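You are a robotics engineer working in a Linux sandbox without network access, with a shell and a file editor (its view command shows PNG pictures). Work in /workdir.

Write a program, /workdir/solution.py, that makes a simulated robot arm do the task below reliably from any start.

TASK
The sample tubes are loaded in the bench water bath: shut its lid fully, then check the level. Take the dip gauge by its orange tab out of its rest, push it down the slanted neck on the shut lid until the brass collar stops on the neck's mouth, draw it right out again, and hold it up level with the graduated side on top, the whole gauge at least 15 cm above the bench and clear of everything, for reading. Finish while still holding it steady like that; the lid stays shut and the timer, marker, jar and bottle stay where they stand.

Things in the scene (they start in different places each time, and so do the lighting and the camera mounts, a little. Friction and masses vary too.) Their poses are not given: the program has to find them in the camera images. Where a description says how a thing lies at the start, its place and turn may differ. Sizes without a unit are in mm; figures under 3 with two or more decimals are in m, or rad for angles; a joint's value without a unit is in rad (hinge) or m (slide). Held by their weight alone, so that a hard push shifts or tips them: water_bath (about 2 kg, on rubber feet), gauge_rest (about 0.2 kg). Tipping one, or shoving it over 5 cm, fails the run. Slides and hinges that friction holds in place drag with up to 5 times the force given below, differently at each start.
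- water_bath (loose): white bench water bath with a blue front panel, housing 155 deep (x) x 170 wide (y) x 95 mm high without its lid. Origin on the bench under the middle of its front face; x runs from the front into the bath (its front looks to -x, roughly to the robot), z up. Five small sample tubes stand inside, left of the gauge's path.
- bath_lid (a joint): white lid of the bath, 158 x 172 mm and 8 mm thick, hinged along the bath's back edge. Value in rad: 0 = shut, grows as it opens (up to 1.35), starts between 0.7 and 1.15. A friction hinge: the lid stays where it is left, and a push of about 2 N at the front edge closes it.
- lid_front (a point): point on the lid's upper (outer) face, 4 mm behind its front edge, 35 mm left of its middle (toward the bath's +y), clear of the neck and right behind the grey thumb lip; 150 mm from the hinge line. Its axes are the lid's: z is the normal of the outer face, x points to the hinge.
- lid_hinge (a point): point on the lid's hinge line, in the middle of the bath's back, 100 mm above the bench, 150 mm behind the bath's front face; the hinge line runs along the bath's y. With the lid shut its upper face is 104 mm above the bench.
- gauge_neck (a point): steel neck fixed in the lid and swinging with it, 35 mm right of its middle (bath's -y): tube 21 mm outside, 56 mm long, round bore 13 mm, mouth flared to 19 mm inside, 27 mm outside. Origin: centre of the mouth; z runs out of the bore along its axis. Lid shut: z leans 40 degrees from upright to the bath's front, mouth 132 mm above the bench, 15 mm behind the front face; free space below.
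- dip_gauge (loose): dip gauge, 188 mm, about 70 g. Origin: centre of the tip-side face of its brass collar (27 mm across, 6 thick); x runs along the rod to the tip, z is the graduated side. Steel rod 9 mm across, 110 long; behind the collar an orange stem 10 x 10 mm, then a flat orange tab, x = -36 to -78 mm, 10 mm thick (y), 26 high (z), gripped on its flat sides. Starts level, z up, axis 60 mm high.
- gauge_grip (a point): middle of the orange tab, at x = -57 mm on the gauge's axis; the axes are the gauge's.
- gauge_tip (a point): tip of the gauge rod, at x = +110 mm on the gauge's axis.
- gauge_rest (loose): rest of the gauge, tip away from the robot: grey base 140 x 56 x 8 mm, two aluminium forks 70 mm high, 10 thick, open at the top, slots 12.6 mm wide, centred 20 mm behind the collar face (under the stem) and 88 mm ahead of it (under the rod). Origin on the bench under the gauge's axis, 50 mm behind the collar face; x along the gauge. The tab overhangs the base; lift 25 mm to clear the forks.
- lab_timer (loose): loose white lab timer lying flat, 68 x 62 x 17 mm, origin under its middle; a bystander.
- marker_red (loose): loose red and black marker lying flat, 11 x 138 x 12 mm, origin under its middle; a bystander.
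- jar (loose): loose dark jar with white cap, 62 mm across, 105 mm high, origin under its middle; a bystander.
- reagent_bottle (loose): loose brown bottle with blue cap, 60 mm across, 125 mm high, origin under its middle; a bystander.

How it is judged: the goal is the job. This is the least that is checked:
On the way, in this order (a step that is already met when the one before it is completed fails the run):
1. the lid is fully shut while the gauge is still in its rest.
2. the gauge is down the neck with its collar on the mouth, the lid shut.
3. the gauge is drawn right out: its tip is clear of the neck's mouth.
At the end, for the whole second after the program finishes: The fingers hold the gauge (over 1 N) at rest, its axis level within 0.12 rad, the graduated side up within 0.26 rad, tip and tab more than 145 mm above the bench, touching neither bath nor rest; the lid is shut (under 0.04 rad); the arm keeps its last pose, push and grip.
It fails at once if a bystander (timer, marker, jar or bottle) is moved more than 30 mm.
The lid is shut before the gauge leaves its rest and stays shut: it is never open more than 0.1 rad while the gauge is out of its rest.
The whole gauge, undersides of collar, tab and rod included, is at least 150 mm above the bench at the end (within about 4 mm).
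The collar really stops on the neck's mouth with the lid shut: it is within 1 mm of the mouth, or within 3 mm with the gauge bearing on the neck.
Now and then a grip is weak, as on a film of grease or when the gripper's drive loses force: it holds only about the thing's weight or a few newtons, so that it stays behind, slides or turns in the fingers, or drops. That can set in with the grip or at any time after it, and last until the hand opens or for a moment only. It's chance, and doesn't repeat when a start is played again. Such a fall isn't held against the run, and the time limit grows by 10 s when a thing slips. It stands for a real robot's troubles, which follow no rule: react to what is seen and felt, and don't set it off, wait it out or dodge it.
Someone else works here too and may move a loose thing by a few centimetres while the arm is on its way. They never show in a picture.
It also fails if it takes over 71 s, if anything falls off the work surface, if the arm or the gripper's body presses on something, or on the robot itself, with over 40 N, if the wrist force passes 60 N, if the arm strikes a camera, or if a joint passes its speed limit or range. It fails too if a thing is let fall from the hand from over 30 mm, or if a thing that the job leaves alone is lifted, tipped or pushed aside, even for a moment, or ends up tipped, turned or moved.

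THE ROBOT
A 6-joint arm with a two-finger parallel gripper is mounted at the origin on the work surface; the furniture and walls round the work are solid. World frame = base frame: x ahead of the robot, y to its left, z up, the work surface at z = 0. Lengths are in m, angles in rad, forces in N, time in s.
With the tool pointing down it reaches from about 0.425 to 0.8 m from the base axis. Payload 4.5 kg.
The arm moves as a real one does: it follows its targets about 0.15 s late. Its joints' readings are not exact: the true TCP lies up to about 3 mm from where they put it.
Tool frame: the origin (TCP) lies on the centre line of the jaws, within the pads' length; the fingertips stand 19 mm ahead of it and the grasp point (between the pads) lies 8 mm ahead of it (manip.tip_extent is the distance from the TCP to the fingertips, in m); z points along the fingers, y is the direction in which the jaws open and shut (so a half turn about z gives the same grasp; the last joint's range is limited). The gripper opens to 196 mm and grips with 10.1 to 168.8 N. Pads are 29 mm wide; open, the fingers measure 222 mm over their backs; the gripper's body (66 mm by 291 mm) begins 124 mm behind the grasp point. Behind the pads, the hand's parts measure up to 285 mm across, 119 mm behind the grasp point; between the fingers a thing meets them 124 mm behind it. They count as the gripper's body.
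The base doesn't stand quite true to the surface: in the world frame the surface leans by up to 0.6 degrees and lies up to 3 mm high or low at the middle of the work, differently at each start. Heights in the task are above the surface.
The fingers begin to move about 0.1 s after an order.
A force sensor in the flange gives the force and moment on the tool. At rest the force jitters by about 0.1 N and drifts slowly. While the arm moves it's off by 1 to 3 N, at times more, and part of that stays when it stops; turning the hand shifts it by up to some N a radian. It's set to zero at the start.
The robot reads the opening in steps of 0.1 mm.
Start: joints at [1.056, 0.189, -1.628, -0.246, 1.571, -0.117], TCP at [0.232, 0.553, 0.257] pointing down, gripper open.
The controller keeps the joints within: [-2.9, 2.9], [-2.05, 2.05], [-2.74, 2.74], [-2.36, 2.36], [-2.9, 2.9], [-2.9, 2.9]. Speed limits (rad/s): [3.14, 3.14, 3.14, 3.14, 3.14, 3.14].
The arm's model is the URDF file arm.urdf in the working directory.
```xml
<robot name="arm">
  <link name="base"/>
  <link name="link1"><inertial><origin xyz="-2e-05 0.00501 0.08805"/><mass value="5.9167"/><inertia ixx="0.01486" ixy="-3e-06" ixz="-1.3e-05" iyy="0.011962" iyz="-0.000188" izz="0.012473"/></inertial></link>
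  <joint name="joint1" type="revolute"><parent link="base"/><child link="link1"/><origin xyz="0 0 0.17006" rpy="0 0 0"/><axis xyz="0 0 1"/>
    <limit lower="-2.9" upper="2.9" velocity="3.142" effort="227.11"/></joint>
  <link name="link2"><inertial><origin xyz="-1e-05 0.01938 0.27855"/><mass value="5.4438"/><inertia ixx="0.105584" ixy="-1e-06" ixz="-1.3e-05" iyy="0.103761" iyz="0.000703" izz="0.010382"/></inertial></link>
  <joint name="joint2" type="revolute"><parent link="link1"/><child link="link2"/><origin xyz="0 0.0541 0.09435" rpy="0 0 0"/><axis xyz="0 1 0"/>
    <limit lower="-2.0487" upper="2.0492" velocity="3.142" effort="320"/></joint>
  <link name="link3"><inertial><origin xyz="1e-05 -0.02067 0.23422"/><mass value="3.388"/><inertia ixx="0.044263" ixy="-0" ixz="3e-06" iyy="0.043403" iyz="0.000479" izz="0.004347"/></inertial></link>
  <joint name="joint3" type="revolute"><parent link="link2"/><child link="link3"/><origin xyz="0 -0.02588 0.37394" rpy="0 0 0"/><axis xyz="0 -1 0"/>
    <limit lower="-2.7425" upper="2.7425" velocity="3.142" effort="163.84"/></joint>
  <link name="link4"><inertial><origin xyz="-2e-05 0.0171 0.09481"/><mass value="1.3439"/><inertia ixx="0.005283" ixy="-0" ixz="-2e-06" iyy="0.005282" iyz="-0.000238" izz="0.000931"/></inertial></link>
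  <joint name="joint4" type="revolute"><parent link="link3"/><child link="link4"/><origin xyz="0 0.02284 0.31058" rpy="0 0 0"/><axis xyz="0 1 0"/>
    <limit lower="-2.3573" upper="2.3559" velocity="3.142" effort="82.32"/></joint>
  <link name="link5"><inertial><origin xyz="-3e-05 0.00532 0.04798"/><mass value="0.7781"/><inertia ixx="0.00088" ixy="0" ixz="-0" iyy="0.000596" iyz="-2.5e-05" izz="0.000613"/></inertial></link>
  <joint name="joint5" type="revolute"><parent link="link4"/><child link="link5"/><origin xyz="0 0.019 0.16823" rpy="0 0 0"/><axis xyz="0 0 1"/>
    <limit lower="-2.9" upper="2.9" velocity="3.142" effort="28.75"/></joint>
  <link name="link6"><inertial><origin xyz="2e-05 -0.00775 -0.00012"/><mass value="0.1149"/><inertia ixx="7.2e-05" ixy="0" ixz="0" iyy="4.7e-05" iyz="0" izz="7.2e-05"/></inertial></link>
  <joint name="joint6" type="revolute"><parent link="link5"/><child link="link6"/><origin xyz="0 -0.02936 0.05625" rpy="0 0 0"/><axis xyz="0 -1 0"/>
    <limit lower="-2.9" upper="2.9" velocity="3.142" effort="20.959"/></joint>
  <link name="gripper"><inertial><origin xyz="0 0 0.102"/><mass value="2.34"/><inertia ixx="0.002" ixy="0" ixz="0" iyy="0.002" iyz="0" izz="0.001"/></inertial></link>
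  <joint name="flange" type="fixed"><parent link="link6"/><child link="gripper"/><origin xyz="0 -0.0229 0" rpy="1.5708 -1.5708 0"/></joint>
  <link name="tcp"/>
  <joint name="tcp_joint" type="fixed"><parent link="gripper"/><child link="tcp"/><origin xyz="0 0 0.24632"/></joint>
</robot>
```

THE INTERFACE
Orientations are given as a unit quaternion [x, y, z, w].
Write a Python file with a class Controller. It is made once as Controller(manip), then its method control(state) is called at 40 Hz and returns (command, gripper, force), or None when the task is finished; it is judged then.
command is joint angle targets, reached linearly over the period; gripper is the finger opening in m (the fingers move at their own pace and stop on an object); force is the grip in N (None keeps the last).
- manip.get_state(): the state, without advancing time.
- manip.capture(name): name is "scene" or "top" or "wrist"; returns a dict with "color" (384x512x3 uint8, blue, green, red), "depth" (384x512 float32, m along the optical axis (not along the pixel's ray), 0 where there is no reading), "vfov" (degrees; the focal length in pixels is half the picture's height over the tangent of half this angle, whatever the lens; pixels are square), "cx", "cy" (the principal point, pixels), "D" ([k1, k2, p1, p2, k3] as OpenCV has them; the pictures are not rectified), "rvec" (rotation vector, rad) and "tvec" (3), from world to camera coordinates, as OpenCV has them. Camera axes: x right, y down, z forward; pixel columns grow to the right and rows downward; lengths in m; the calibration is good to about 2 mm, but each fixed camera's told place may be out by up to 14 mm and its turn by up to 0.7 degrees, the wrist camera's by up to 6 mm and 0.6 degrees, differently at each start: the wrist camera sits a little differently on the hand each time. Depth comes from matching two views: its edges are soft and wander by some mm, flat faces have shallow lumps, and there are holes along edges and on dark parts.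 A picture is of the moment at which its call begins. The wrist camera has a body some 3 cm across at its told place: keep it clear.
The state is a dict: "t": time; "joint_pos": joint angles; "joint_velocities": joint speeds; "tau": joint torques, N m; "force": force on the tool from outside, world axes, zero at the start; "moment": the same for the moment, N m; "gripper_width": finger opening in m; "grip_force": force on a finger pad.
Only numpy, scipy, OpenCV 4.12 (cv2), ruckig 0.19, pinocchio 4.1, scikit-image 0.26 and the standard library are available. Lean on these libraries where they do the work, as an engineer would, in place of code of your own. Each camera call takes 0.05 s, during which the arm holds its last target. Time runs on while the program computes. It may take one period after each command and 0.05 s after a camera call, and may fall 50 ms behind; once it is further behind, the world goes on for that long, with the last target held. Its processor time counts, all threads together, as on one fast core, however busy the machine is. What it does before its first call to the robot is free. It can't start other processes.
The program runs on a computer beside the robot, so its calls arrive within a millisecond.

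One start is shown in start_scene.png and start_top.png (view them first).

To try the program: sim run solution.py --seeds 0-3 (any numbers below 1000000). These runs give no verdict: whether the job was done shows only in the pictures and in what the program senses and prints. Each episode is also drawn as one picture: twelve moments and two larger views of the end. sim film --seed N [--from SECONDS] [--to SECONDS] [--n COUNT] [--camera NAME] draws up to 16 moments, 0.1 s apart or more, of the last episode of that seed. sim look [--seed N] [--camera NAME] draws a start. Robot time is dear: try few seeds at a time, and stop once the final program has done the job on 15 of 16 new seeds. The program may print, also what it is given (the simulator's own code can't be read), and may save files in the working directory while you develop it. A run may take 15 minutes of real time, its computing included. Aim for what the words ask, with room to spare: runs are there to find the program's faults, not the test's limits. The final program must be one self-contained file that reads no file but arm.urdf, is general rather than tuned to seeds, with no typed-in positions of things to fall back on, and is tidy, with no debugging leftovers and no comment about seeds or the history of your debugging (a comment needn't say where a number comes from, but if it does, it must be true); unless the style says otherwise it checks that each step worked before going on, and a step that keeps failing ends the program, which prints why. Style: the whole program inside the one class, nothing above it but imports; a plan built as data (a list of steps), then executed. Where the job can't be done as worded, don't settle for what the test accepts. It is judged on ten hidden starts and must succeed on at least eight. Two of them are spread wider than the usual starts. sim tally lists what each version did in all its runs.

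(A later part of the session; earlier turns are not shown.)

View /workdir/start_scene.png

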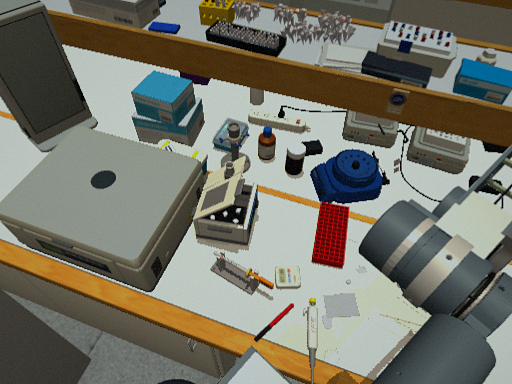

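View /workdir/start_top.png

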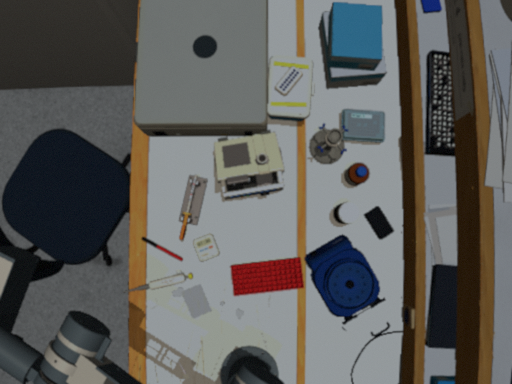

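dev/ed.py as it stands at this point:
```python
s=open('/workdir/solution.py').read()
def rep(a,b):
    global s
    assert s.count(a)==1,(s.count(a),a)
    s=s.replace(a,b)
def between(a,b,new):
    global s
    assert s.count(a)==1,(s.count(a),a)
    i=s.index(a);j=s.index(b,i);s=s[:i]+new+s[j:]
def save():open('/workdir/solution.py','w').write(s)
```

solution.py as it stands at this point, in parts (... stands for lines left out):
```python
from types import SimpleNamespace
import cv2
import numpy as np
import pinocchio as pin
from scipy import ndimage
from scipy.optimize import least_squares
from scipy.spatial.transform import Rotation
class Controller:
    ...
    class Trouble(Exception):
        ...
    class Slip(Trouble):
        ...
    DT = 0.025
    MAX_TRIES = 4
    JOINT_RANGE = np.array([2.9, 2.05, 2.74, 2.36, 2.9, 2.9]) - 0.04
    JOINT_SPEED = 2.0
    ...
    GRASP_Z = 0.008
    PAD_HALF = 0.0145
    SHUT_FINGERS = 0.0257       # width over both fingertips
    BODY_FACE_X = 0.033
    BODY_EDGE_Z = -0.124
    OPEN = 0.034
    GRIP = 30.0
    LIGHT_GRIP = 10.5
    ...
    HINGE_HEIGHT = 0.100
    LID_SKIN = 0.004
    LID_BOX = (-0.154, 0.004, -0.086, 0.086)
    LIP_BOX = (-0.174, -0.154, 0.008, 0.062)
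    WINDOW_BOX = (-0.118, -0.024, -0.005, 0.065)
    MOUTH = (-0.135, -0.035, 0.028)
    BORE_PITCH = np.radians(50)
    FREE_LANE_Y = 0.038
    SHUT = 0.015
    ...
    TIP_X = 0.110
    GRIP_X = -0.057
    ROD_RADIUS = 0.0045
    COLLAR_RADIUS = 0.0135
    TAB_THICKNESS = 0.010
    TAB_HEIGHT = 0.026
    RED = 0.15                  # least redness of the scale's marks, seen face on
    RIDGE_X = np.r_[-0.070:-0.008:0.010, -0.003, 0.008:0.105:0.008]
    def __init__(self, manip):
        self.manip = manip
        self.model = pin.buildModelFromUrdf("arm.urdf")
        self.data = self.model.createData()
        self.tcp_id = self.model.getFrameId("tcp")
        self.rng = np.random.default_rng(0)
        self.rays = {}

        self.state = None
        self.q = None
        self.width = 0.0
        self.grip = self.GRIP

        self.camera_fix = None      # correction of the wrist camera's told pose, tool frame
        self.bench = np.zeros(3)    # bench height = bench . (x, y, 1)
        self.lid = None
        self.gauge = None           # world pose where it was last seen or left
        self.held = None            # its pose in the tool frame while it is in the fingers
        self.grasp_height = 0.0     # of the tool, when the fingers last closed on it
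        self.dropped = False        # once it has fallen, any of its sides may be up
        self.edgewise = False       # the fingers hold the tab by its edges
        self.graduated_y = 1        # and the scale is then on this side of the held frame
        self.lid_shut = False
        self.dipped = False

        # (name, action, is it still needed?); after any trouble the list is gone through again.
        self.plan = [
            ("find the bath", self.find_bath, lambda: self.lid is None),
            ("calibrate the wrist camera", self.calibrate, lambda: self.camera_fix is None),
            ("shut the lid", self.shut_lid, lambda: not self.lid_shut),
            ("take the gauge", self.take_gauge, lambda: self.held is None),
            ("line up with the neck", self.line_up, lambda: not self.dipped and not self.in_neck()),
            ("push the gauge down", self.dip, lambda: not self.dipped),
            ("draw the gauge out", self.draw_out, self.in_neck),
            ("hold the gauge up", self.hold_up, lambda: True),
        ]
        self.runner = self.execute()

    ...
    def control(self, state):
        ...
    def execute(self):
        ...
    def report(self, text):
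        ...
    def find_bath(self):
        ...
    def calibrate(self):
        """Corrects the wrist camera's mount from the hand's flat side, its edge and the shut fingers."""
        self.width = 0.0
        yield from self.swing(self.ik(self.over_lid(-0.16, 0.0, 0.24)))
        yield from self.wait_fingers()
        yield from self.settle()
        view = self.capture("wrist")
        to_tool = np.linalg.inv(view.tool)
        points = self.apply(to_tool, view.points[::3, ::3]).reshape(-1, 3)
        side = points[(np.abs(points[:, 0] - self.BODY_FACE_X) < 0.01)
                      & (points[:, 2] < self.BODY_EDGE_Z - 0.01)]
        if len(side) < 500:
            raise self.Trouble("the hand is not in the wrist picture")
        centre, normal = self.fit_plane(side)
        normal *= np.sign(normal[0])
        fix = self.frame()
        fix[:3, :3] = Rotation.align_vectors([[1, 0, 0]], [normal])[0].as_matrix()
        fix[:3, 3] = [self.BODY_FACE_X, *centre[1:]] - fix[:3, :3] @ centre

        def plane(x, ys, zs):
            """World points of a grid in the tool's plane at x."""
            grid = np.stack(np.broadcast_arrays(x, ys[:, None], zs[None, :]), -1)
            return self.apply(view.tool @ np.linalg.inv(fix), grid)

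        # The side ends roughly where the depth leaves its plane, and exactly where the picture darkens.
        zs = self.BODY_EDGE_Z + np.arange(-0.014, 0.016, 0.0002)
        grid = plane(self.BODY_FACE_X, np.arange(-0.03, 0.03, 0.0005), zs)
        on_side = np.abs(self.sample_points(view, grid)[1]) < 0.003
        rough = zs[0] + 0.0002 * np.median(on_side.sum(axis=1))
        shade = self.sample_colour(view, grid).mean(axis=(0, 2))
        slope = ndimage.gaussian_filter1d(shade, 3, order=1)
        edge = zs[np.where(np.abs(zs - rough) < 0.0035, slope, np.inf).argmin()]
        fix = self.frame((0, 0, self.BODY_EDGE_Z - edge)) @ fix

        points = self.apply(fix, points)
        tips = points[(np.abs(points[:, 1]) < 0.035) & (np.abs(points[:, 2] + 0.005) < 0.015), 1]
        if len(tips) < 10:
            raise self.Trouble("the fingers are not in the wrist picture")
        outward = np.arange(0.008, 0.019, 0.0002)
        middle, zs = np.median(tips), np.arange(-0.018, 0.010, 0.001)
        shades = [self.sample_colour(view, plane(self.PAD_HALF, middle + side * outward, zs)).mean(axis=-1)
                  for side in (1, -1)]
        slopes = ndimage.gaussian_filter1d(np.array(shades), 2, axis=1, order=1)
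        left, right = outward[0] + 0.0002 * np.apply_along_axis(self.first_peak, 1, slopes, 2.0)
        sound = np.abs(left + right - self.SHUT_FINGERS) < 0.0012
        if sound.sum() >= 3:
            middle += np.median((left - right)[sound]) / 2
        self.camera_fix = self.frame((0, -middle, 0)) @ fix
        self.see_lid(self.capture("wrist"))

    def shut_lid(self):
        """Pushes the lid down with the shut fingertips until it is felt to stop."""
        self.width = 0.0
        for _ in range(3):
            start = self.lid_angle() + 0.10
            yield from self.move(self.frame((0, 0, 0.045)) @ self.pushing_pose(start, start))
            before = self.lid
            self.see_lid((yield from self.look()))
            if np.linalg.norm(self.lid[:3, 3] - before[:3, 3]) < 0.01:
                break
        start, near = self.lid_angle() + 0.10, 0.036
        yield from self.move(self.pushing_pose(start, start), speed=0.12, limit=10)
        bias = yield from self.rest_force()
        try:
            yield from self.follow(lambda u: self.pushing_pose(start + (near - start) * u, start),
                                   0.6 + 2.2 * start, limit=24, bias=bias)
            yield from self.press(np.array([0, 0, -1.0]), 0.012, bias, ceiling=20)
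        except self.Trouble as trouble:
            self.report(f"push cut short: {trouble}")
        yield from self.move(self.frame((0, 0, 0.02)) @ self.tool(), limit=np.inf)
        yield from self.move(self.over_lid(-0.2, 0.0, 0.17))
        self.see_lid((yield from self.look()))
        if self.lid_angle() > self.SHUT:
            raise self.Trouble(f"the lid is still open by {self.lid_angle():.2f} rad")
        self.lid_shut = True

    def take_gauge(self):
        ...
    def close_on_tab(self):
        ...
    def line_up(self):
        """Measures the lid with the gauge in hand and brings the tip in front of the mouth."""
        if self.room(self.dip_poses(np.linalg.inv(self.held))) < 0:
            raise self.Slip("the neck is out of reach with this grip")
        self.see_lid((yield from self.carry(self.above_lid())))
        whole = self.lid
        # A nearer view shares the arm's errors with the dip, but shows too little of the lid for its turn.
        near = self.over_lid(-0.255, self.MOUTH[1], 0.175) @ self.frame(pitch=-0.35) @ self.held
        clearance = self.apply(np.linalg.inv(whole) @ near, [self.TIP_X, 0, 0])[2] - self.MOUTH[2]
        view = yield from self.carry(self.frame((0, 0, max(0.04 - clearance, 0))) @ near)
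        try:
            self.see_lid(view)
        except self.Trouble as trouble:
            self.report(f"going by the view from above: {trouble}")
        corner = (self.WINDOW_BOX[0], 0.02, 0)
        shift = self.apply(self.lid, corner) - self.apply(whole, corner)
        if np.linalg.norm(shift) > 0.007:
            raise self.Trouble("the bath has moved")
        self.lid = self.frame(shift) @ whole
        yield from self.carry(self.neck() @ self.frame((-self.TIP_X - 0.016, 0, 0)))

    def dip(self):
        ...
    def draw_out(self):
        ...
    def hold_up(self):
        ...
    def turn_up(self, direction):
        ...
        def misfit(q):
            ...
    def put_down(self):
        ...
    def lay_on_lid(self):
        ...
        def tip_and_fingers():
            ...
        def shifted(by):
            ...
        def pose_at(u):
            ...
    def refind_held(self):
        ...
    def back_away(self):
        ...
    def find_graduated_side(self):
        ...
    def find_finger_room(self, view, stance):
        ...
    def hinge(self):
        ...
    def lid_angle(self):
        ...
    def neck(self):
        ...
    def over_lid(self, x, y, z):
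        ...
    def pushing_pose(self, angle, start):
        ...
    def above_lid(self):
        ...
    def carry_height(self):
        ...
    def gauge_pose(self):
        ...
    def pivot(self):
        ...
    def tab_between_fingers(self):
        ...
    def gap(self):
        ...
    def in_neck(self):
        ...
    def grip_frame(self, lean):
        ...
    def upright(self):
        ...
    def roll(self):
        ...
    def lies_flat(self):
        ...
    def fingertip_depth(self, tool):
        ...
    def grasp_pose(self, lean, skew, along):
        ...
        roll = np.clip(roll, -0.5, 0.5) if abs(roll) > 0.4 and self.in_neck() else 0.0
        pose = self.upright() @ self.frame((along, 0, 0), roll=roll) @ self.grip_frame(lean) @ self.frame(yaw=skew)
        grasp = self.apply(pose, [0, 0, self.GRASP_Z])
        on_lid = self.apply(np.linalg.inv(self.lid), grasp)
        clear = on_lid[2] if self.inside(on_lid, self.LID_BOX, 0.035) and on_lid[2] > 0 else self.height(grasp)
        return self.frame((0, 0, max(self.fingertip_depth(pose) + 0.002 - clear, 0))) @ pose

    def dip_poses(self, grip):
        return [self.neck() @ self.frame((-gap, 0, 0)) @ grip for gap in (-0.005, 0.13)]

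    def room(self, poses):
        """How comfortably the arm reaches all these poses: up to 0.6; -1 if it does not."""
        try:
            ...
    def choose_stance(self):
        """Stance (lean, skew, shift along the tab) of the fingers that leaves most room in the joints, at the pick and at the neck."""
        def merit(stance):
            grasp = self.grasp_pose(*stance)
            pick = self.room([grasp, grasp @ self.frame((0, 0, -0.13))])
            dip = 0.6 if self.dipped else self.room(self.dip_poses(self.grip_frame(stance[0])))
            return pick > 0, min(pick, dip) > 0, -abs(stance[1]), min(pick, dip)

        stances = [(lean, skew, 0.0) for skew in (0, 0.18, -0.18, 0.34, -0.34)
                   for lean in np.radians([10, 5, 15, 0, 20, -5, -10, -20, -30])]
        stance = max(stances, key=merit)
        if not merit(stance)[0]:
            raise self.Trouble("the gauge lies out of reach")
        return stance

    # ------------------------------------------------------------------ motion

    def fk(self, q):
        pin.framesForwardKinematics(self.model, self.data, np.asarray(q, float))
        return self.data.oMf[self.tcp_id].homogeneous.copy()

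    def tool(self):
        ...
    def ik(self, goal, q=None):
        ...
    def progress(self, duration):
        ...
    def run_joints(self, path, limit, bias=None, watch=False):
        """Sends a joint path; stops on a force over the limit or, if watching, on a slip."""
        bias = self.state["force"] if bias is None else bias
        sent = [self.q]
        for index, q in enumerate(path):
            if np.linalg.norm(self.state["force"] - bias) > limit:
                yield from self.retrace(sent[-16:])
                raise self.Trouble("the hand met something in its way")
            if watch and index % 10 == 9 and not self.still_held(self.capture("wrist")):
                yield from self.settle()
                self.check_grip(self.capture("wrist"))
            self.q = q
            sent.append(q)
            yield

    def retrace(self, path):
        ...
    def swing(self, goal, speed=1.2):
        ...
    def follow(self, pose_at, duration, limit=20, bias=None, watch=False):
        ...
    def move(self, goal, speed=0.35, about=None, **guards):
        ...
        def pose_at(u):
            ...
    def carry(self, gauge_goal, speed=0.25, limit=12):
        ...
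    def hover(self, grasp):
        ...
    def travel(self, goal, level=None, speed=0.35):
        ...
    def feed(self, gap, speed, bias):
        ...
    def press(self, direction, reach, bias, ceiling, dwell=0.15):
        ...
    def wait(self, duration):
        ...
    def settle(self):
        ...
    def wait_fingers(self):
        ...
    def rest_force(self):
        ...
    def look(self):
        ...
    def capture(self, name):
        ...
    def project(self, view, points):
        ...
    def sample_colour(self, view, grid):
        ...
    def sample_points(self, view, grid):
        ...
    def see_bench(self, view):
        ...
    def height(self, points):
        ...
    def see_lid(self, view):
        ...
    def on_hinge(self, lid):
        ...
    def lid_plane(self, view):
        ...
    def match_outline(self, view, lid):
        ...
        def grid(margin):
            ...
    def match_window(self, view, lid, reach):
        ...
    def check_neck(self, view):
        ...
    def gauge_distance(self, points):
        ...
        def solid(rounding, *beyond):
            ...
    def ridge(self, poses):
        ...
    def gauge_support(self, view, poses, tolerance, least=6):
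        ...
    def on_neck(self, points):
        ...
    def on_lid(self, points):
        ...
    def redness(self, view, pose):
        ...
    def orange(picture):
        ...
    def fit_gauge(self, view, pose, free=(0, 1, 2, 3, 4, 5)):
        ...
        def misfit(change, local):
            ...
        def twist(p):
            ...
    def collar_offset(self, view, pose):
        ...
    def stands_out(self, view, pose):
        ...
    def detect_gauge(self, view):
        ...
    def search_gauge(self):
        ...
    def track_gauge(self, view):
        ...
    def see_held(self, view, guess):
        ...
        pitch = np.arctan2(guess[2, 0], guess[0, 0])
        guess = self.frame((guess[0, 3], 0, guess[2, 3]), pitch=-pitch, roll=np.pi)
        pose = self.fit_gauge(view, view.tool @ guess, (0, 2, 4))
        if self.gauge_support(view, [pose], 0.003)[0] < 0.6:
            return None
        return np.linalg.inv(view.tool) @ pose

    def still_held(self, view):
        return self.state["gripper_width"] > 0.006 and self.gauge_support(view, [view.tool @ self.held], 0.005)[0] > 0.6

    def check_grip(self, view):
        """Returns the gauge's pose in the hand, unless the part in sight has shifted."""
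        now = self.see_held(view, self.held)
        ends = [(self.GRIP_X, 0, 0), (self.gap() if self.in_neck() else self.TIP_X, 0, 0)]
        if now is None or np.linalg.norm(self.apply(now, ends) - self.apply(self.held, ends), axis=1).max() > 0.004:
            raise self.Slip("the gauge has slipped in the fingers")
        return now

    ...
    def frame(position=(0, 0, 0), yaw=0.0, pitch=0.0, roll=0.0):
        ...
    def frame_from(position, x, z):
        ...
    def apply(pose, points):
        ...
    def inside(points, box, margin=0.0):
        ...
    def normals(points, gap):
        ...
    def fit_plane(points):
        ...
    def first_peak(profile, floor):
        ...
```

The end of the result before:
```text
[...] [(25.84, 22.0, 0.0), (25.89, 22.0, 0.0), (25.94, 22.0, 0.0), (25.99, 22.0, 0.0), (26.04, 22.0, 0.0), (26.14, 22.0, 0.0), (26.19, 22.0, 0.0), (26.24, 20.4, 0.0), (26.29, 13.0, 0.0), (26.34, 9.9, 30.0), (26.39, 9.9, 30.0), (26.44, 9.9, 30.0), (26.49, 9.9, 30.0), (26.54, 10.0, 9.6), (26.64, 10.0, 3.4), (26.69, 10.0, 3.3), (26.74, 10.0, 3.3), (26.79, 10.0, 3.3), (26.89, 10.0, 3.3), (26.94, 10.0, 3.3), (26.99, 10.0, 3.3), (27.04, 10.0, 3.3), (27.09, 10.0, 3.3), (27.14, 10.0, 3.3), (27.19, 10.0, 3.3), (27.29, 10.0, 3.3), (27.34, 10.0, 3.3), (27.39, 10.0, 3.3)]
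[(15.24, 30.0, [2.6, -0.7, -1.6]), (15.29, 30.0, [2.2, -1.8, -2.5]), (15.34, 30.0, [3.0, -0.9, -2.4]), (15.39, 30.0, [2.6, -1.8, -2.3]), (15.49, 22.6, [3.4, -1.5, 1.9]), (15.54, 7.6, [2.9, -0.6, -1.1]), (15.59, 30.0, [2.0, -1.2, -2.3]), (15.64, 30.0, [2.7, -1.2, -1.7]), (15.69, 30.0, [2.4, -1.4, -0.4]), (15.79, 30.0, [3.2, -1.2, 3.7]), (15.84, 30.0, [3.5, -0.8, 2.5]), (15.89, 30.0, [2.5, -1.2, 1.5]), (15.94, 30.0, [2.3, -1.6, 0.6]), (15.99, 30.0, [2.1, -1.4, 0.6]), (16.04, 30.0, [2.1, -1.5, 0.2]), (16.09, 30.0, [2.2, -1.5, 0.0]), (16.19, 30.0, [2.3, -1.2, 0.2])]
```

```bash
cd /workdir/dev; python3 - <<'E'
from ed import *
rep('''            yield from self.move(self.frame((0, 0, 0.045)) @ self.pushing_pose(start, start))
''','''            yield from self.travel(self.frame((0, 0, 0.045)) @ self.pushing_pose(start, start), level)
''')
rep('''        self.width = 0.0
        for _ in range(3):
''','''        self.width = 0.0
        level = self.hinge()[2, 3] + 0.21
        for _ in range(3):
''')
rep('''            self.report(f"push cut short: {trouble}")
        yield from self.move(self.frame((0, 0, 0.02)) @ self.tool(), limit=np.inf)
        yield from self.move(self.over_lid(-0.2, 0.0, 0.17))
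''','''            self.report(f"push cut short: {trouble}")
            rise = level - self.tool()[2, 3]
        yield from self.move(self.frame((0, 0, rise)) @ self.tool(), limit=np.inf)
        yield from self.move(self.over_lid(-0.2, 0.0, 0.19))
''')
rep('''0.012, bias, ceiling=20)
''','''0.012, bias, ceiling=20)
            rise = 0.02
''')
between("    def dip_poses(","    def room(",'''    def dip_room(self, grip):
        """As room(), for the poses over the bath with this tool pose on the gauge; the camera must stay high."""
        seated = self.neck() @ self.frame((0.005, 0, 0)) @ grip
        if self.height(self.apply(seated, self.camera_place)) < 0.235:
            return -1.0
        return self.room([seated, self.neck() @ self.frame((-0.13, 0, 0)) @ grip, self.above_lid() @ grip])

''')
rep("self.room(self.dip_poses(np.linalg.inv(self.held)))","self.dip_room(np.linalg.inv(self.held))")
between("        def merit(stance):","    # ------------------------------------------------------------------ motion",'''        def merit(stance):
            grasp, grip = self.grasp_pose(*stance), self.grip_frame(stance[0])
            pick = self.room([grasp, grasp @ self.frame((0, 0, -0.13))])
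            later = self.room([self.above_lid() @ grip]) if self.dipped else self.dip_room(grip)
            return pick > 0, min(pick, later)

        for skew in (0, 0.18, -0.18, 0.34, -0.34):
            stance = max(((lean, skew, 0.0) for lean in np.radians([10, 5, 15, 0, 20, -5, -10, -20, -30])), key=merit)
            if merit(stance)[0]:
                return stance
        raise self.Trouble("the gauge lies out of reach")

''')
rep('''        self.camera_fix = self.frame((0, -middle, 0)) @ fix
''','''        self.camera_fix = self.frame((0, -middle, 0)) @ fix
        self.camera_place = (self.camera_fix @ to_tool @ view.pose)[:3, 3]
''')
rep("        self.bench = np.zeros(3) ","        self.camera_place = None    # and where that puts the camera\n        self.bench = np.zeros(3) ")
rep('''            if watch and index % 10 == 9 and not self.still_held(self.capture("wrist")):''','''            if watch and (self.grip_weak() or index % 10 == 9 and not self.still_held(self.capture("wrist"))):''')
rep('''    def still_held(self, view):
        return self.state["gripper_width"] > 0.006 and self.gauge_support''','''    def grip_weak(self):
        return self.state["grip_force"] < 0.5 * self.grip

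    def still_held(self, view):
        return self.gauge_support''')
rep('''        now = self.see_held(view, self.held)
''','''        if self.grip_weak():
            raise self.Slip(f"the grip has fallen to {self.state['grip_force']:.1f} N")
        now = self.see_held(view, self.held)
''')
save()
E
cd ..; awk 'length>120{print FILENAME": "FNR}' solution.py; cat solution.py | sed -n 1,560p
```

```text
solution.py: 612
solution.py: 985
from types import SimpleNamespace

import cv2
import numpy as np
import pinocchio as pin
from scipy import ndimage
from scipy.optimize import least_squares
from scipy.spatial.transform import Rotation


class Controller:
    """Shuts the water bath's lid, dips the gauge in the lid's neck and holds it up for reading.

    Poses are 4x4 matrices. Frames besides those of the task:
      lid    on the outer face above the middle of the hinge; x to the back, z out of the face
      neck   centre of the mouth; x down the bore, y as the lid's
    Every step is a generator that yields once per control period.
    """

    class Trouble(Exception):
        """A step did not work out."""

    class Slip(Trouble):
        """The gauge no longer sits in the fingers as it did."""

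    DT = 0.025
    MAX_TRIES = 4
    JOINT_RANGE = np.array([2.9, 2.05, 2.74, 2.36, 2.9, 2.9]) - 0.04
    JOINT_SPEED = 2.0

    # Hand, in the tool frame.
    GRASP_Z = 0.008
    PAD_HALF = 0.0145
    SHUT_FINGERS = 0.0257       # width over both fingertips
    BODY_FACE_X = 0.033
    BODY_EDGE_Z = -0.124
    OPEN = 0.034
    GRIP = 30.0
    LIGHT_GRIP = 10.5

    # Bath, in the lid frame.
    HINGE_HEIGHT = 0.100
    LID_SKIN = 0.004
    LID_BOX = (-0.154, 0.004, -0.086, 0.086)
    LIP_BOX = (-0.174, -0.154, 0.008, 0.062)
    WINDOW_BOX = (-0.118, -0.024, -0.005, 0.065)
    MOUTH = (-0.135, -0.035, 0.028)
    BORE_PITCH = np.radians(50)
    FREE_LANE_Y = 0.038
    SHUT = 0.015

    # Gauge, along its own x.
    TIP_X = 0.110
    GRIP_X = -0.057
    ROD_RADIUS = 0.0045
    COLLAR_RADIUS = 0.0135
    TAB_THICKNESS = 0.010
    TAB_HEIGHT = 0.026
    RED = 0.15                  # least redness of the scale's marks, seen face on
    RIDGE_X = np.r_[-0.070:-0.008:0.010, -0.003, 0.008:0.105:0.008]

    def __init__(self, manip):
        self.manip = manip
        self.model = pin.buildModelFromUrdf("arm.urdf")
        self.data = self.model.createData()
        self.tcp_id = self.model.getFrameId("tcp")
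        self.rng = np.random.default_rng(0)
        self.rays = {}

        self.state = None
        self.q = None
        self.width = 0.0
        self.grip = self.GRIP

        self.camera_fix = None      # correction of the wrist camera's told pose, tool frame
        self.camera_place = None    # and where that puts the camera
        self.bench = np.zeros(3)    # bench height = bench . (x, y, 1)
        self.lid = None
        self.gauge = None           # world pose where it was last seen or left
        self.held = None            # its pose in the tool frame while it is in the fingers
        self.grasp_height = 0.0     # of the tool, when the fingers last closed on it
        self.dropped = False        # once it has fallen, any of its sides may be up
        self.edgewise = False       # the fingers hold the tab by its edges
        self.graduated_y = 1        # and the scale is then on this side of the held frame
        self.lid_shut = False
        self.dipped = False

        # (name, action, is it still needed?); after any trouble the list is gone through again.
        self.plan = [
            ("find the bath", self.find_bath, lambda: self.lid is None),
            ("calibrate the wrist camera", self.calibrate, lambda: self.camera_fix is None),
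            ("shut the lid", self.shut_lid, lambda: not self.lid_shut),
            ("take the gauge", self.take_gauge, lambda: self.held is None),
            ("line up with the neck", self.line_up, lambda: not self.dipped and not self.in_neck()),
            ("push the gauge down", self.dip, lambda: not self.dipped),
            ("draw the gauge out", self.draw_out, self.in_neck),
            ("hold the gauge up", self.hold_up, lambda: True),
        ]
        self.runner = self.execute()

    # ------------------------------------------------------------------ plan execution

    def control(self, state):
        self.state = state
        if self.q is None:
            self.q = np.array(state["joint_pos"])
        try:
            next(self.runner)
        except StopIteration:
            return None
        return self.q, self.width, self.grip

    def execute(self):
        failures = {}
        slipped = False
        while True:
            try:
                if slipped and self.held is not None:
                    name = "put the gauge down for a new grip"
                    yield from self.put_down()
                slipped = False
                for name, action, needed in self.plan:
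                    if needed():
                        self.report(name)
                        yield from action()
                        failures[name] = failures.get(name, 0) // 2
                self.report("done")
                return
            except self.Trouble as trouble:
                self.report(f"{name}: {trouble}")
                failures[name] = failures.get(name, 0) + 1
                if failures[name] >= self.MAX_TRIES:
                    self.report(f"giving up: '{name}' failed {self.MAX_TRIES} times")
                    return
                slipped = slipped or isinstance(trouble, self.Slip)

    def report(self, text):
        print(f"[{self.state['t']:5.1f} s] {text}")

    # ------------------------------------------------------------------ steps

    def find_bath(self):
        """Rough pose of the open lid from the top camera: the largest face sloping away from the robot."""
        yield
        view = self.capture("top")
        points, normals = view.points, self.normals(view.points, 2)
        x, y, z = np.moveaxis(points, -1, 0)
        sloping = ((z > 0.115) & (z < 0.26) & (np.hypot(x, y) < 0.9) & (normals[..., 2] > 0.15)
                   & (normals[..., 2] < 0.9) & (normals[..., 0] > 0.8 * np.abs(normals[..., 1])))
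        labels, count = ndimage.label(sloping)
        sizes = np.bincount(labels.ravel(), minlength=2)[1:]
        if sizes.max() < 100:
            raise self.Trouble("no open lid in the top picture")
        face = points[labels == sizes.argmax() + 1]
        centre, normal = self.fit_plane(face)
        lid = self.frame(centre, np.arctan2(normal[1], normal[0]), np.arccos(normal[2]))
        middle = np.percentile(self.apply(np.linalg.inv(lid), face)[:, 1], [2, 98]).mean()
        self.lid = self.on_hinge(lid @ self.frame((0, middle, 0)))

    def calibrate(self):
        """Corrects the wrist camera's mount from the hand's flat side, its edge and the shut fingers."""
        self.width = 0.0
        yield from self.swing(self.ik(self.over_lid(-0.16, 0.0, 0.24)))
        yield from self.wait_fingers()
        yield from self.settle()
        view = self.capture("wrist")
        to_tool = np.linalg.inv(view.tool)
        points = self.apply(to_tool, view.points[::3, ::3]).reshape(-1, 3)
        side = points[(np.abs(points[:, 0] - self.BODY_FACE_X) < 0.01)
                      & (points[:, 2] < self.BODY_EDGE_Z - 0.01)]
        if len(side) < 500:
            raise self.Trouble("the hand is not in the wrist picture")
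        centre, normal = self.fit_plane(side)
        normal *= np.sign(normal[0])
        fix = self.frame()
        fix[:3, :3] = Rotation.align_vectors([[1, 0, 0]], [normal])[0].as_matrix()
        fix[:3, 3] = [self.BODY_FACE_X, *centre[1:]] - fix[:3, :3] @ centre

        def plane(x, ys, zs):
            """World points of a grid in the tool's plane at x."""
            grid = np.stack(np.broadcast_arrays(x, ys[:, None], zs[None, :]), -1)
            return self.apply(view.tool @ np.linalg.inv(fix), grid)

        # The side ends roughly where the depth leaves its plane, and exactly where the picture darkens.
        zs = self.BODY_EDGE_Z + np.arange(-0.014, 0.016, 0.0002)
        grid = plane(self.BODY_FACE_X, np.arange(-0.03, 0.03, 0.0005), zs)
        on_side = np.abs(self.sample_points(view, grid)[1]) < 0.003
        rough = zs[0] + 0.0002 * np.median(on_side.sum(axis=1))
        shade = self.sample_colour(view, grid).mean(axis=(0, 2))
        slope = ndimage.gaussian_filter1d(shade, 3, order=1)
        edge = zs[np.where(np.abs(zs - rough) < 0.0035, slope, np.inf).argmin()]
        fix = self.frame((0, 0, self.BODY_EDGE_Z - edge)) @ fix

        points = self.apply(fix, points)
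        tips = points[(np.abs(points[:, 1]) < 0.035) & (np.abs(points[:, 2] + 0.005) < 0.015), 1]
        if len(tips) < 10:
            raise self.Trouble("the fingers are not in the wrist picture")
        outward = np.arange(0.008, 0.019, 0.0002)
        middle, zs = np.median(tips), np.arange(-0.018, 0.010, 0.001)
        shades = [self.sample_colour(view, plane(self.PAD_HALF, middle + side * outward, zs)).mean(axis=-1)
                  for side in (1, -1)]
        slopes = ndimage.gaussian_filter1d(np.array(shades), 2, axis=1, order=1)
        left, right = outward[0] + 0.0002 * np.apply_along_axis(self.first_peak, 1, slopes, 2.0)
        sound = np.abs(left + right - self.SHUT_FINGERS) < 0.0012
        if sound.sum() >= 3:
            middle += np.median((left - right)[sound]) / 2
        self.camera_fix = self.frame((0, -middle, 0)) @ fix
        self.camera_place = (self.camera_fix @ to_tool @ view.pose)[:3, 3]
        self.see_lid(self.capture("wrist"))

    def shut_lid(self):
        """Pushes the lid down with the shut fingertips until it is felt to stop."""
        self.width = 0.0
        level = self.hinge()[2, 3] + 0.21
        for _ in range(3):
            start = self.lid_angle() + 0.10
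            yield from self.travel(self.frame((0, 0, 0.045)) @ self.pushing_pose(start, start), level)
            before = self.lid
            self.see_lid((yield from self.look()))
            if np.linalg.norm(self.lid[:3, 3] - before[:3, 3]) < 0.01:
                break
        start, near = self.lid_angle() + 0.10, 0.036
        yield from self.move(self.pushing_pose(start, start), speed=0.12, limit=10)
        bias = yield from self.rest_force()
        try:
            yield from self.follow(lambda u: self.pushing_pose(start + (near - start) * u, start),
                                   0.6 + 2.2 * start, limit=24, bias=bias)
            yield from self.press(np.array([0, 0, -1.0]), 0.012, bias, ceiling=20)
            rise = 0.02
        except self.Trouble as trouble:
            self.report(f"push cut short: {trouble}")
            rise = level - self.tool()[2, 3]
        yield from self.move(self.frame((0, 0, rise)) @ self.tool(), limit=np.inf)
        yield from self.move(self.over_lid(-0.2, 0.0, 0.19))
        self.see_lid((yield from self.look()))
        if self.lid_angle() > self.SHUT:
            raise self.Trouble(f"the lid is still open by {self.lid_angle():.2f} rad")
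        self.lid_shut = True

    def take_gauge(self):
        """Grips the tab, wherever the gauge lies, and checks that the gauge comes along."""
        self.grip = self.GRIP
        if self.tab_between_fingers():
            heights = (0.0,)
            self.track_gauge((yield from self.look()))
            stance = self.choose_stance()
        else:
            heights = (0.06, 0.03, 0.0)
            self.width = self.OPEN
            yield from self.search_gauge()
            if self.lies_flat():
                yield from self.find_graduated_side()
            stance = self.choose_stance()
            yield from self.hover(self.grasp_pose(*stance))
            view = yield from self.look()
            self.track_gauge(view)
            if self.dropped:
                stance = self.find_finger_room(view, stance)
        for height in heights:
            for _ in range(4):
                grasp = self.grasp_pose(*stance)
                yield from self.move(grasp @ self.frame((0, 0, -height)), 0.1 + 3 * height, limit=8 + 150 * height)
                self.track_gauge((yield from self.look()))
                shift = np.linalg.norm((self.grasp_pose(*stance) - grasp)[:3, 3])
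                if shift < 0.0017 + 0.15 * height:
                    break
                if shift > 0.008 + height:
                    yield from self.back_away()
                    raise self.Trouble("the gauge has been moved")
        yield from self.close_on_tab()
        if self.in_neck():
            # A loose gauge sags in the bore; line it up again.
            straight = self.frame_from(self.apply(self.neck(), [-max(self.gap(), 0) - 0.003, 0, 0]),
                                       self.neck()[:3, 0], self.gauge_pose()[:3, 2])
            yield from self.carry(straight, speed=0.06)
        else:
            # A fallen gauge may have its tip against something, so it is drawn back as it rises.
            lifted = self.frame((0, 0, 0.009)) @ self.gauge_pose()
            freed = lifted @ self.frame((-0.018, 0, 0))
            if self.dropped and self.height(freed[:3, 3]) < 0.045 and self.room([freed @ np.linalg.inv(self.held)]) > 0:
                lifted = freed
            yield from self.carry(lifted, speed=0.05)
            rise = max(self.carry_height() - self.gauge_pose()[2, 3], 0.02)
            yield from self.carry(self.frame((0, 0, rise)) @ self.gauge_pose())

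    def close_on_tab(self):
        self.width = 0.0
        yield from self.wait_fingers()
        view = yield from self.look()
        opening, self.grasp_height = self.state["gripper_width"], self.tool()[2, 3]
        self.edgewise = opening > 0.018
        if abs(opening - (self.TAB_HEIGHT if self.edgewise else self.TAB_THICKNESS)) < 0.002:
            self.held = self.see_held(view, np.linalg.inv(view.tool) @ self.gauge)
        if self.held is None:
            yield from self.back_away()
            raise self.Trouble(f"no proper grip on the tab (fingers {1000 * opening:.1f} mm apart)")

    def line_up(self):
        """Measures the lid with the gauge in hand and brings the tip in front of the mouth."""
        if self.dip_room(np.linalg.inv(self.held)) < 0:
            raise self.Slip("the neck is out of reach with this grip")
        self.see_lid((yield from self.carry(self.above_lid())))
        whole = self.lid
        # A nearer view shares the arm's errors with the dip, but shows too little of the lid for its turn.
        near = self.over_lid(-0.255, self.MOUTH[1], 0.175) @ self.frame(pitch=-0.35) @ self.held
        clearance = self.apply(np.linalg.inv(whole) @ near, [self.TIP_X, 0, 0])[2] - self.MOUTH[2]
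        view = yield from self.carry(self.frame((0, 0, max(0.04 - clearance, 0))) @ near)
        try:
            self.see_lid(view)
        except self.Trouble as trouble:
            self.report(f"going by the view from above: {trouble}")
        corner = (self.WINDOW_BOX[0], 0.02, 0)
        shift = self.apply(self.lid, corner) - self.apply(whole, corner)
        if np.linalg.norm(shift) > 0.007:
            raise self.Trouble("the bath has moved")
        self.lid = self.frame(shift) @ whole
        yield from self.carry(self.neck() @ self.frame((-self.TIP_X - 0.016, 0, 0)))

    def dip(self):
        """Feeds the rod down the bore until the collar is felt on the mouth."""
        bias = yield from self.rest_force()
        try:
            for gap, speed, check in ((self.TIP_X + 0.004, 0.03, False), (self.TIP_X - 0.011, 0.008, False),
                                      (self.TIP_X - 0.03, 0.03, True), (0.005, 0.04, True)):
                if self.gap() > gap:
                    yield from self.feed(gap, speed, bias)
                    if check:
                        view = yield from self.look()
                        self.check_grip(view)
                        self.check_neck(view)
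            touched = yield from self.press(self.neck()[:3, 0], 0.012, bias, ceiling=14, dwell=0.4)
            self.check_grip(self.capture("wrist"))
            if not touched:
                raise self.Trouble("the collar met no mouth")
        except self.Slip:
            raise
        except self.Trouble:
            yield from self.draw_out()
            raise
        self.dipped = True

    def draw_out(self):
        """Draws the rod back along its axis until the tip is well clear of the mouth."""
        yield from self.carry(self.gauge_pose() @ self.frame((-0.008, 0, 0)), speed=0.03, limit=np.inf)
        bias = yield from self.rest_force()
        for gap in (0.045, 0.085, self.TIP_X + 0.02):
            if gap > self.gap():
                yield from self.feed(gap, 0.06, bias)
                self.held = self.check_grip((yield from self.look()))

    def hold_up(self):
        """Holds the gauge level above the lid, and checks lid, graduated side and grip."""
        view = yield from self.carry(self.above_lid())
        self.see_lid(view)
        if self.lid_angle() > self.SHUT:
            self.dipped = False
            raise self.Trouble("the lid has come ajar")
        if self.dropped and (self.edgewise or self.redness(view, self.gauge_pose()) < self.RED):
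            yield from self.turn_up(self.held[:3, :3] @ ([0, self.graduated_y, 0] if self.edgewise else [0, 0, -1]))
        self.check_grip((yield from self.look()))

    def turn_up(self, direction):
        """Turns the wrist, high above the bench, until this direction of the tool frame points up."""
        hinge = self.hinge()
        place = self.frame((hinge[0, 3] - 0.15, np.clip(hinge[1, 3], 0.05, 0.12), 0.33), roll=np.pi)
        yield from self.move(place, watch=True)
        upper, wrist = self.q[:3], self.q[3:]
        span = np.array([0.7, np.pi, 2 * np.pi])
        bounds = np.maximum(wrist - span, -self.JOINT_RANGE[3:]), np.minimum(wrist + span, self.JOINT_RANGE[3:])

        def misfit(q):
            return np.r_[self.fk(np.r_[upper, q])[:3, :3] @ direction - hinge[:3, 2], 0.02 * (q - wrist)]

        fit = min((least_squares(misfit, (wrist[0], bend, spin), bounds=bounds)
                   for bend in (0.1, -1.4) for spin in (0, 2.5, -2.5)), key=lambda fit: fit.cost)
        if np.linalg.norm(fit.fun[:3]) > 0.05:
            raise self.Trouble("the wrist cannot turn the graduated side up")
        yield from self.swing(np.r_[upper, fit.x], speed=1.6)

    # ------------------------------------------------------------------ after a slip

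    def put_down(self):
        """Sets a slipped gauge down in the neck, back where it lay or on the lid, and lets go."""
        source = self.gauge
        if self.tool()[2, 2] > -0.4:
            yield from self.swing(np.r_[self.q[:4], np.pi / 2, 0.0], speed=1.6)
        if (yield from self.refind_held()):
            tip, fingers = self.apply(np.linalg.inv(source) @ self.gauge_pose(), [(self.TIP_X, 0, 0), self.pivot()])
            if self.in_neck():
                yield from self.feed(min(self.gap(), 0.004), 0.04, (yield from self.rest_force()))
            elif np.abs(tip - (self.TIP_X, 0, 0)).max() < 0.016 and abs(source[2, 0]) < 0.3:
                self.grip = self.LIGHT_GRIP
                back = source[:3, :3] @ (self.pivot() - fingers)
                back[2] = max(back[2], self.grasp_height - self.tool()[2, 3]) + 0.001
                yield from self.move(self.frame(back) @ self.tool(), speed=0.08, limit=10)
            else:
                yield from self.lay_on_lid()
        if self.held is not None and (yield from self.refind_held()):
            self.gauge = self.gauge_pose() @ self.frame(roll=np.pi / 2 * self.edgewise)
            self.held, self.edgewise = None, False
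            self.width = self.state["gripper_width"] + 0.012
            yield from self.wait_fingers()
        else:
            self.dropped = True
            yield from self.back_away()

    def lay_on_lid(self):
        """Stands the drooping gauge's tip on the lid and swings the tab down about it."""
        surface = self.hinge() @ self.frame((0, 0, self.LID_SKIN))

        def tip_and_fingers():
            return self.apply(np.linalg.inv(surface) @ self.gauge_pose(),
                              [(self.TIP_X - self.ROD_RADIUS, 0, 0), self.pivot()])

        def shifted(by):
            return self.frame(surface[:3, :3] @ by) @ start

        tip, fingers = tip_and_fingers()
        square = abs(self.tool()[:3, 1] @ surface[:3, 1]) > 0.99 and self.tool()[2, 2] < -0.95
        if not (square and -0.11 < tip[0] < 0 < tip[2] and abs(tip[1] - self.FREE_LANE_Y) < 0.02):
            hanging = self.over_lid(-0.14, self.FREE_LANE_Y, 0.215)
            yield from self.travel(hanging, level=hanging[2, 3], speed=0.22)
            if not (yield from self.refind_held()):
                return
            tip, fingers = tip_and_fingers()
        # Down until the tip, or the collar of a gauge that hardly droops, is just above the lid.
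        start = self.tool()
        drop = min(tip[2] - self.ROD_RADIUS - 0.002, fingers[2] - 0.03)
        if drop > 0.004:
            yield from self.move(shifted((-0.025 - tip[0], self.FREE_LANE_Y - tip[1], -drop)), speed=0.18, limit=8)
            if not (yield from self.refind_held()):
                return
        self.grip = self.LIGHT_GRIP
        start, (tip, fingers) = self.tool(), tip_and_fingers()
        length = np.linalg.norm(fingers - tip)
        first = np.arctan2(fingers[2] - tip[2], tip[0] - fingers[0])
        lowest = max(self.COLLAR_RADIUS + self.pivot()[2] + 0.002, self.fingertip_depth(start) + 0.002)
        last = np.arcsin((lowest - self.ROD_RADIUS) / length)

        def pose_at(u):
            # The foot first slides back, so that a steep rod cannot jam, then on to the hinge.
            slope = first + u * (last - first)
            foot = tip + (u * u * (-0.005 - tip[0]) - 0.04 * u * (1 - u), 0, u * (self.ROD_RADIUS - tip[2]))
            return shifted(foot + length * np.array([-np.cos(slope), 0, np.sin(slope)]) - fingers)

        yield from self.follow(pose_at, 1.0 + 1.2 * abs(first - last), limit=15)

    def refind_held(self):
        """Looks for the gauge at any droop between the fingers; False if it has left them."""
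        view = yield from self.look()
        self.held = None
        if self.state["gripper_width"] > 0.006:
            x, y, z = np.moveaxis(self.apply(np.linalg.inv(view.tool), view.points), -1, 0)
            between = (np.abs(y) < 0.003) & (np.hypot(x, z) < 0.2) & (z > -0.03)
            points, orange = view.points[between], self.orange(view.colour)[between]
            free = np.flatnonzero((self.height(points) > 0.004) & ~self.on_lid(points) & ~self.on_neck(points))
            free = free[::len(free) // 80 + 1]
            points, orange = points[free], orange[free]
            guesses = view.tool @ np.array([
                self.frame((0, 0, self.GRASP_Z), pitch=-droop, roll=np.pi) @ self.frame((along, 0, across))
                for droop in np.arange(-0.4, 2.0, 0.035) for along in np.arange(0.039, 0.09, 0.007)
                for across in np.arange(-0.015, 0.016, 0.005)])
            local = np.einsum("nki,nij->nkj", points - guesses[:, None, :3, 3], guesses[:, :3, :3])
            wrong = np.where(orange, local[..., 0] > 0.001, local[..., 0] < -0.008) | (local[..., 2] < 0)
            misfit = np.minimum(np.abs(self.gauge_distance(local)) / 0.005 + wrong, 1).sum(axis=1) / max(len(points), 1)
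            seen_through = (self.sample_points(view, self.ridge(guesses))[1] > 0.012).mean(axis=1)
            best = guesses[(misfit + 0.5 * seen_through).argmin()]
            self.held = np.linalg.inv(view.tool) @ self.fit_gauge(view, best, (0, 2, 4))
        return self.held is not None

    def back_away(self):
        self.gauge, self.edgewise, self.width = None, False, self.OPEN + 0.012
        yield from self.wait_fingers()
        yield from self.move(self.frame((0, 0, 0.03)) @ self.tool() @ self.frame((0, 0, -0.03)), speed=0.2)

    def find_graduated_side(self):
        """Of a gauge lying on its side: looks at the rod from left and right for the scale's red marks."""
        middle, vote = self.apply(self.gauge, [0.03, 0, 0]), 0.0
        for side in (1, -1):
            tilt = Rotation.from_rotvec(-0.55 * side * self.gauge[:3, 0]).as_matrix()
            pose = pin.SE3(tilt @ self.over_lid(0, 0, 0)[:3, :3], middle).homogeneous @ self.frame((-0.06, 0, -0.2))
            if abs(vote) < self.RED / 2 and self.room([pose]) > 0:
                yield from self.travel(pose)
                view = yield from self.look()
                seen = self.fit_gauge(view, self.gauge)
                vote += side * (self.redness(view, seen) - self.RED / 2) * self.gauge_support(view, [seen], 0.005)[0]
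        self.graduated_y = 1 if vote > 0 else -1

    def find_finger_room(self, view, stance):
        """Of a fallen gauge: the opening, and the place along the handle, at which the fingers come down clear."""
        lean, skew, _ = stance
        points = view.points.reshape(-1, 3)
        points = points[np.linalg.norm(points - self.gauge[:3, 3], axis=1) < 0.14]
        points = points[(self.gauge_distance(self.apply(np.linalg.inv(self.gauge), points)) > 0.007)
                        & (self.height(points) > 0.005) & ~self.on_lid(points)]
        tab = (self.TAB_HEIGHT if self.lies_flat() else self.TAB_THICKNESS) + 0.04 * abs(skew)
        for spare in (0.018, 0.010):
            for along in (0, 0.007, -0.007, 0.014, -0.014, -0.02):
                x, y, z = self.apply(np.linalg.inv(self.grasp_pose(lean, skew, along)), points).T
                in_way = ((np.abs(x) < self.PAD_HALF + 0.002) & (np.abs(y) < (tab + spare + self.SHUT_FINGERS) / 2)
                          & (z < self.manip.tip_extent) & (z > -0.06))
                if in_way.sum() < 6:
                    self.width = tab + spare
                    return lean, skew, along
        raise self.Trouble("there is no room for the fingers where the gauge fell")

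    # ------------------------------------------------------------------ poses of the job

    def hinge(self):
        """Frame on the hinge line, square to the bench."""
        up = np.array([-self.bench[0], -self.bench[1], 1.0])
        return self.frame_from(self.apply(self.lid, [0, 0, -self.LID_SKIN]), np.cross(self.lid[:3, 1], up), up)

    def lid_angle(self):
        turn = self.hinge()[:3, :3].T @ self.lid[:3, 2]
        return np.arctan2(turn[0], turn[2])

    def neck(self):
        return self.lid @ self.frame(self.MOUTH, pitch=self.BORE_PITCH)

    def over_lid(self, x, y, z):
        """Tool pointing down, at a place given from the hinge."""
        return self.hinge() @ self.frame((x, y, z), roll=np.pi)

    def pushing_pose(self, angle, start):
        """Tool pose with the fingertips' near edge on the lid at this angle.

        The edge slides towards the hinge as it goes, so friction turns the push downwards
        and the bath is neither tipped nor shoved.
        """
        radius = 0.127 + 0.015 * (angle / start) ** 2
        x, _, z = self.apply(self.frame(pitch=angle), [-radius, 0, self.LID_SKIN])
        return self.over_lid(x + self.PAD_HALF, self.FREE_LANE_Y, z + self.manip.tip_extent)

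    def above_lid(self):
        """Gauge pose, level, with the rod above the lid's free half."""
        return self.hinge() @ self.frame((-0.125, self.FREE_LANE_Y, 0.105))

    def carry_height(self):
        return self.above_lid()[2, 3]

    def gauge_pose(self):
        return self.gauge if self.held is None else self.tool() @ self.held

    def pivot(self):
        """The point between the pads, in the gauge frame."""
        return self.apply(np.linalg.inv(self.held), [0, 0, self.GRASP_Z])

    def tab_between_fingers(self):
        if self.gauge is None or self.width == 0:
            return False
        x, y, z = self.apply(np.linalg.inv(self.tool()) @ self.gauge, [self.GRIP_X, 0, 0])
        return abs(y) < self.width / 2 and np.hypot(x, z - self.GRASP_Z) < 0.04

    def gap(self):
        """Distance from the collar to the mouth, along the bore."""
        return -self.apply(np.linalg.inv(self.neck()), self.gauge_pose()[:3, 3])[0]

    def in_neck(self):
        pose = np.linalg.inv(self.neck()) @ self.gauge_pose()
```

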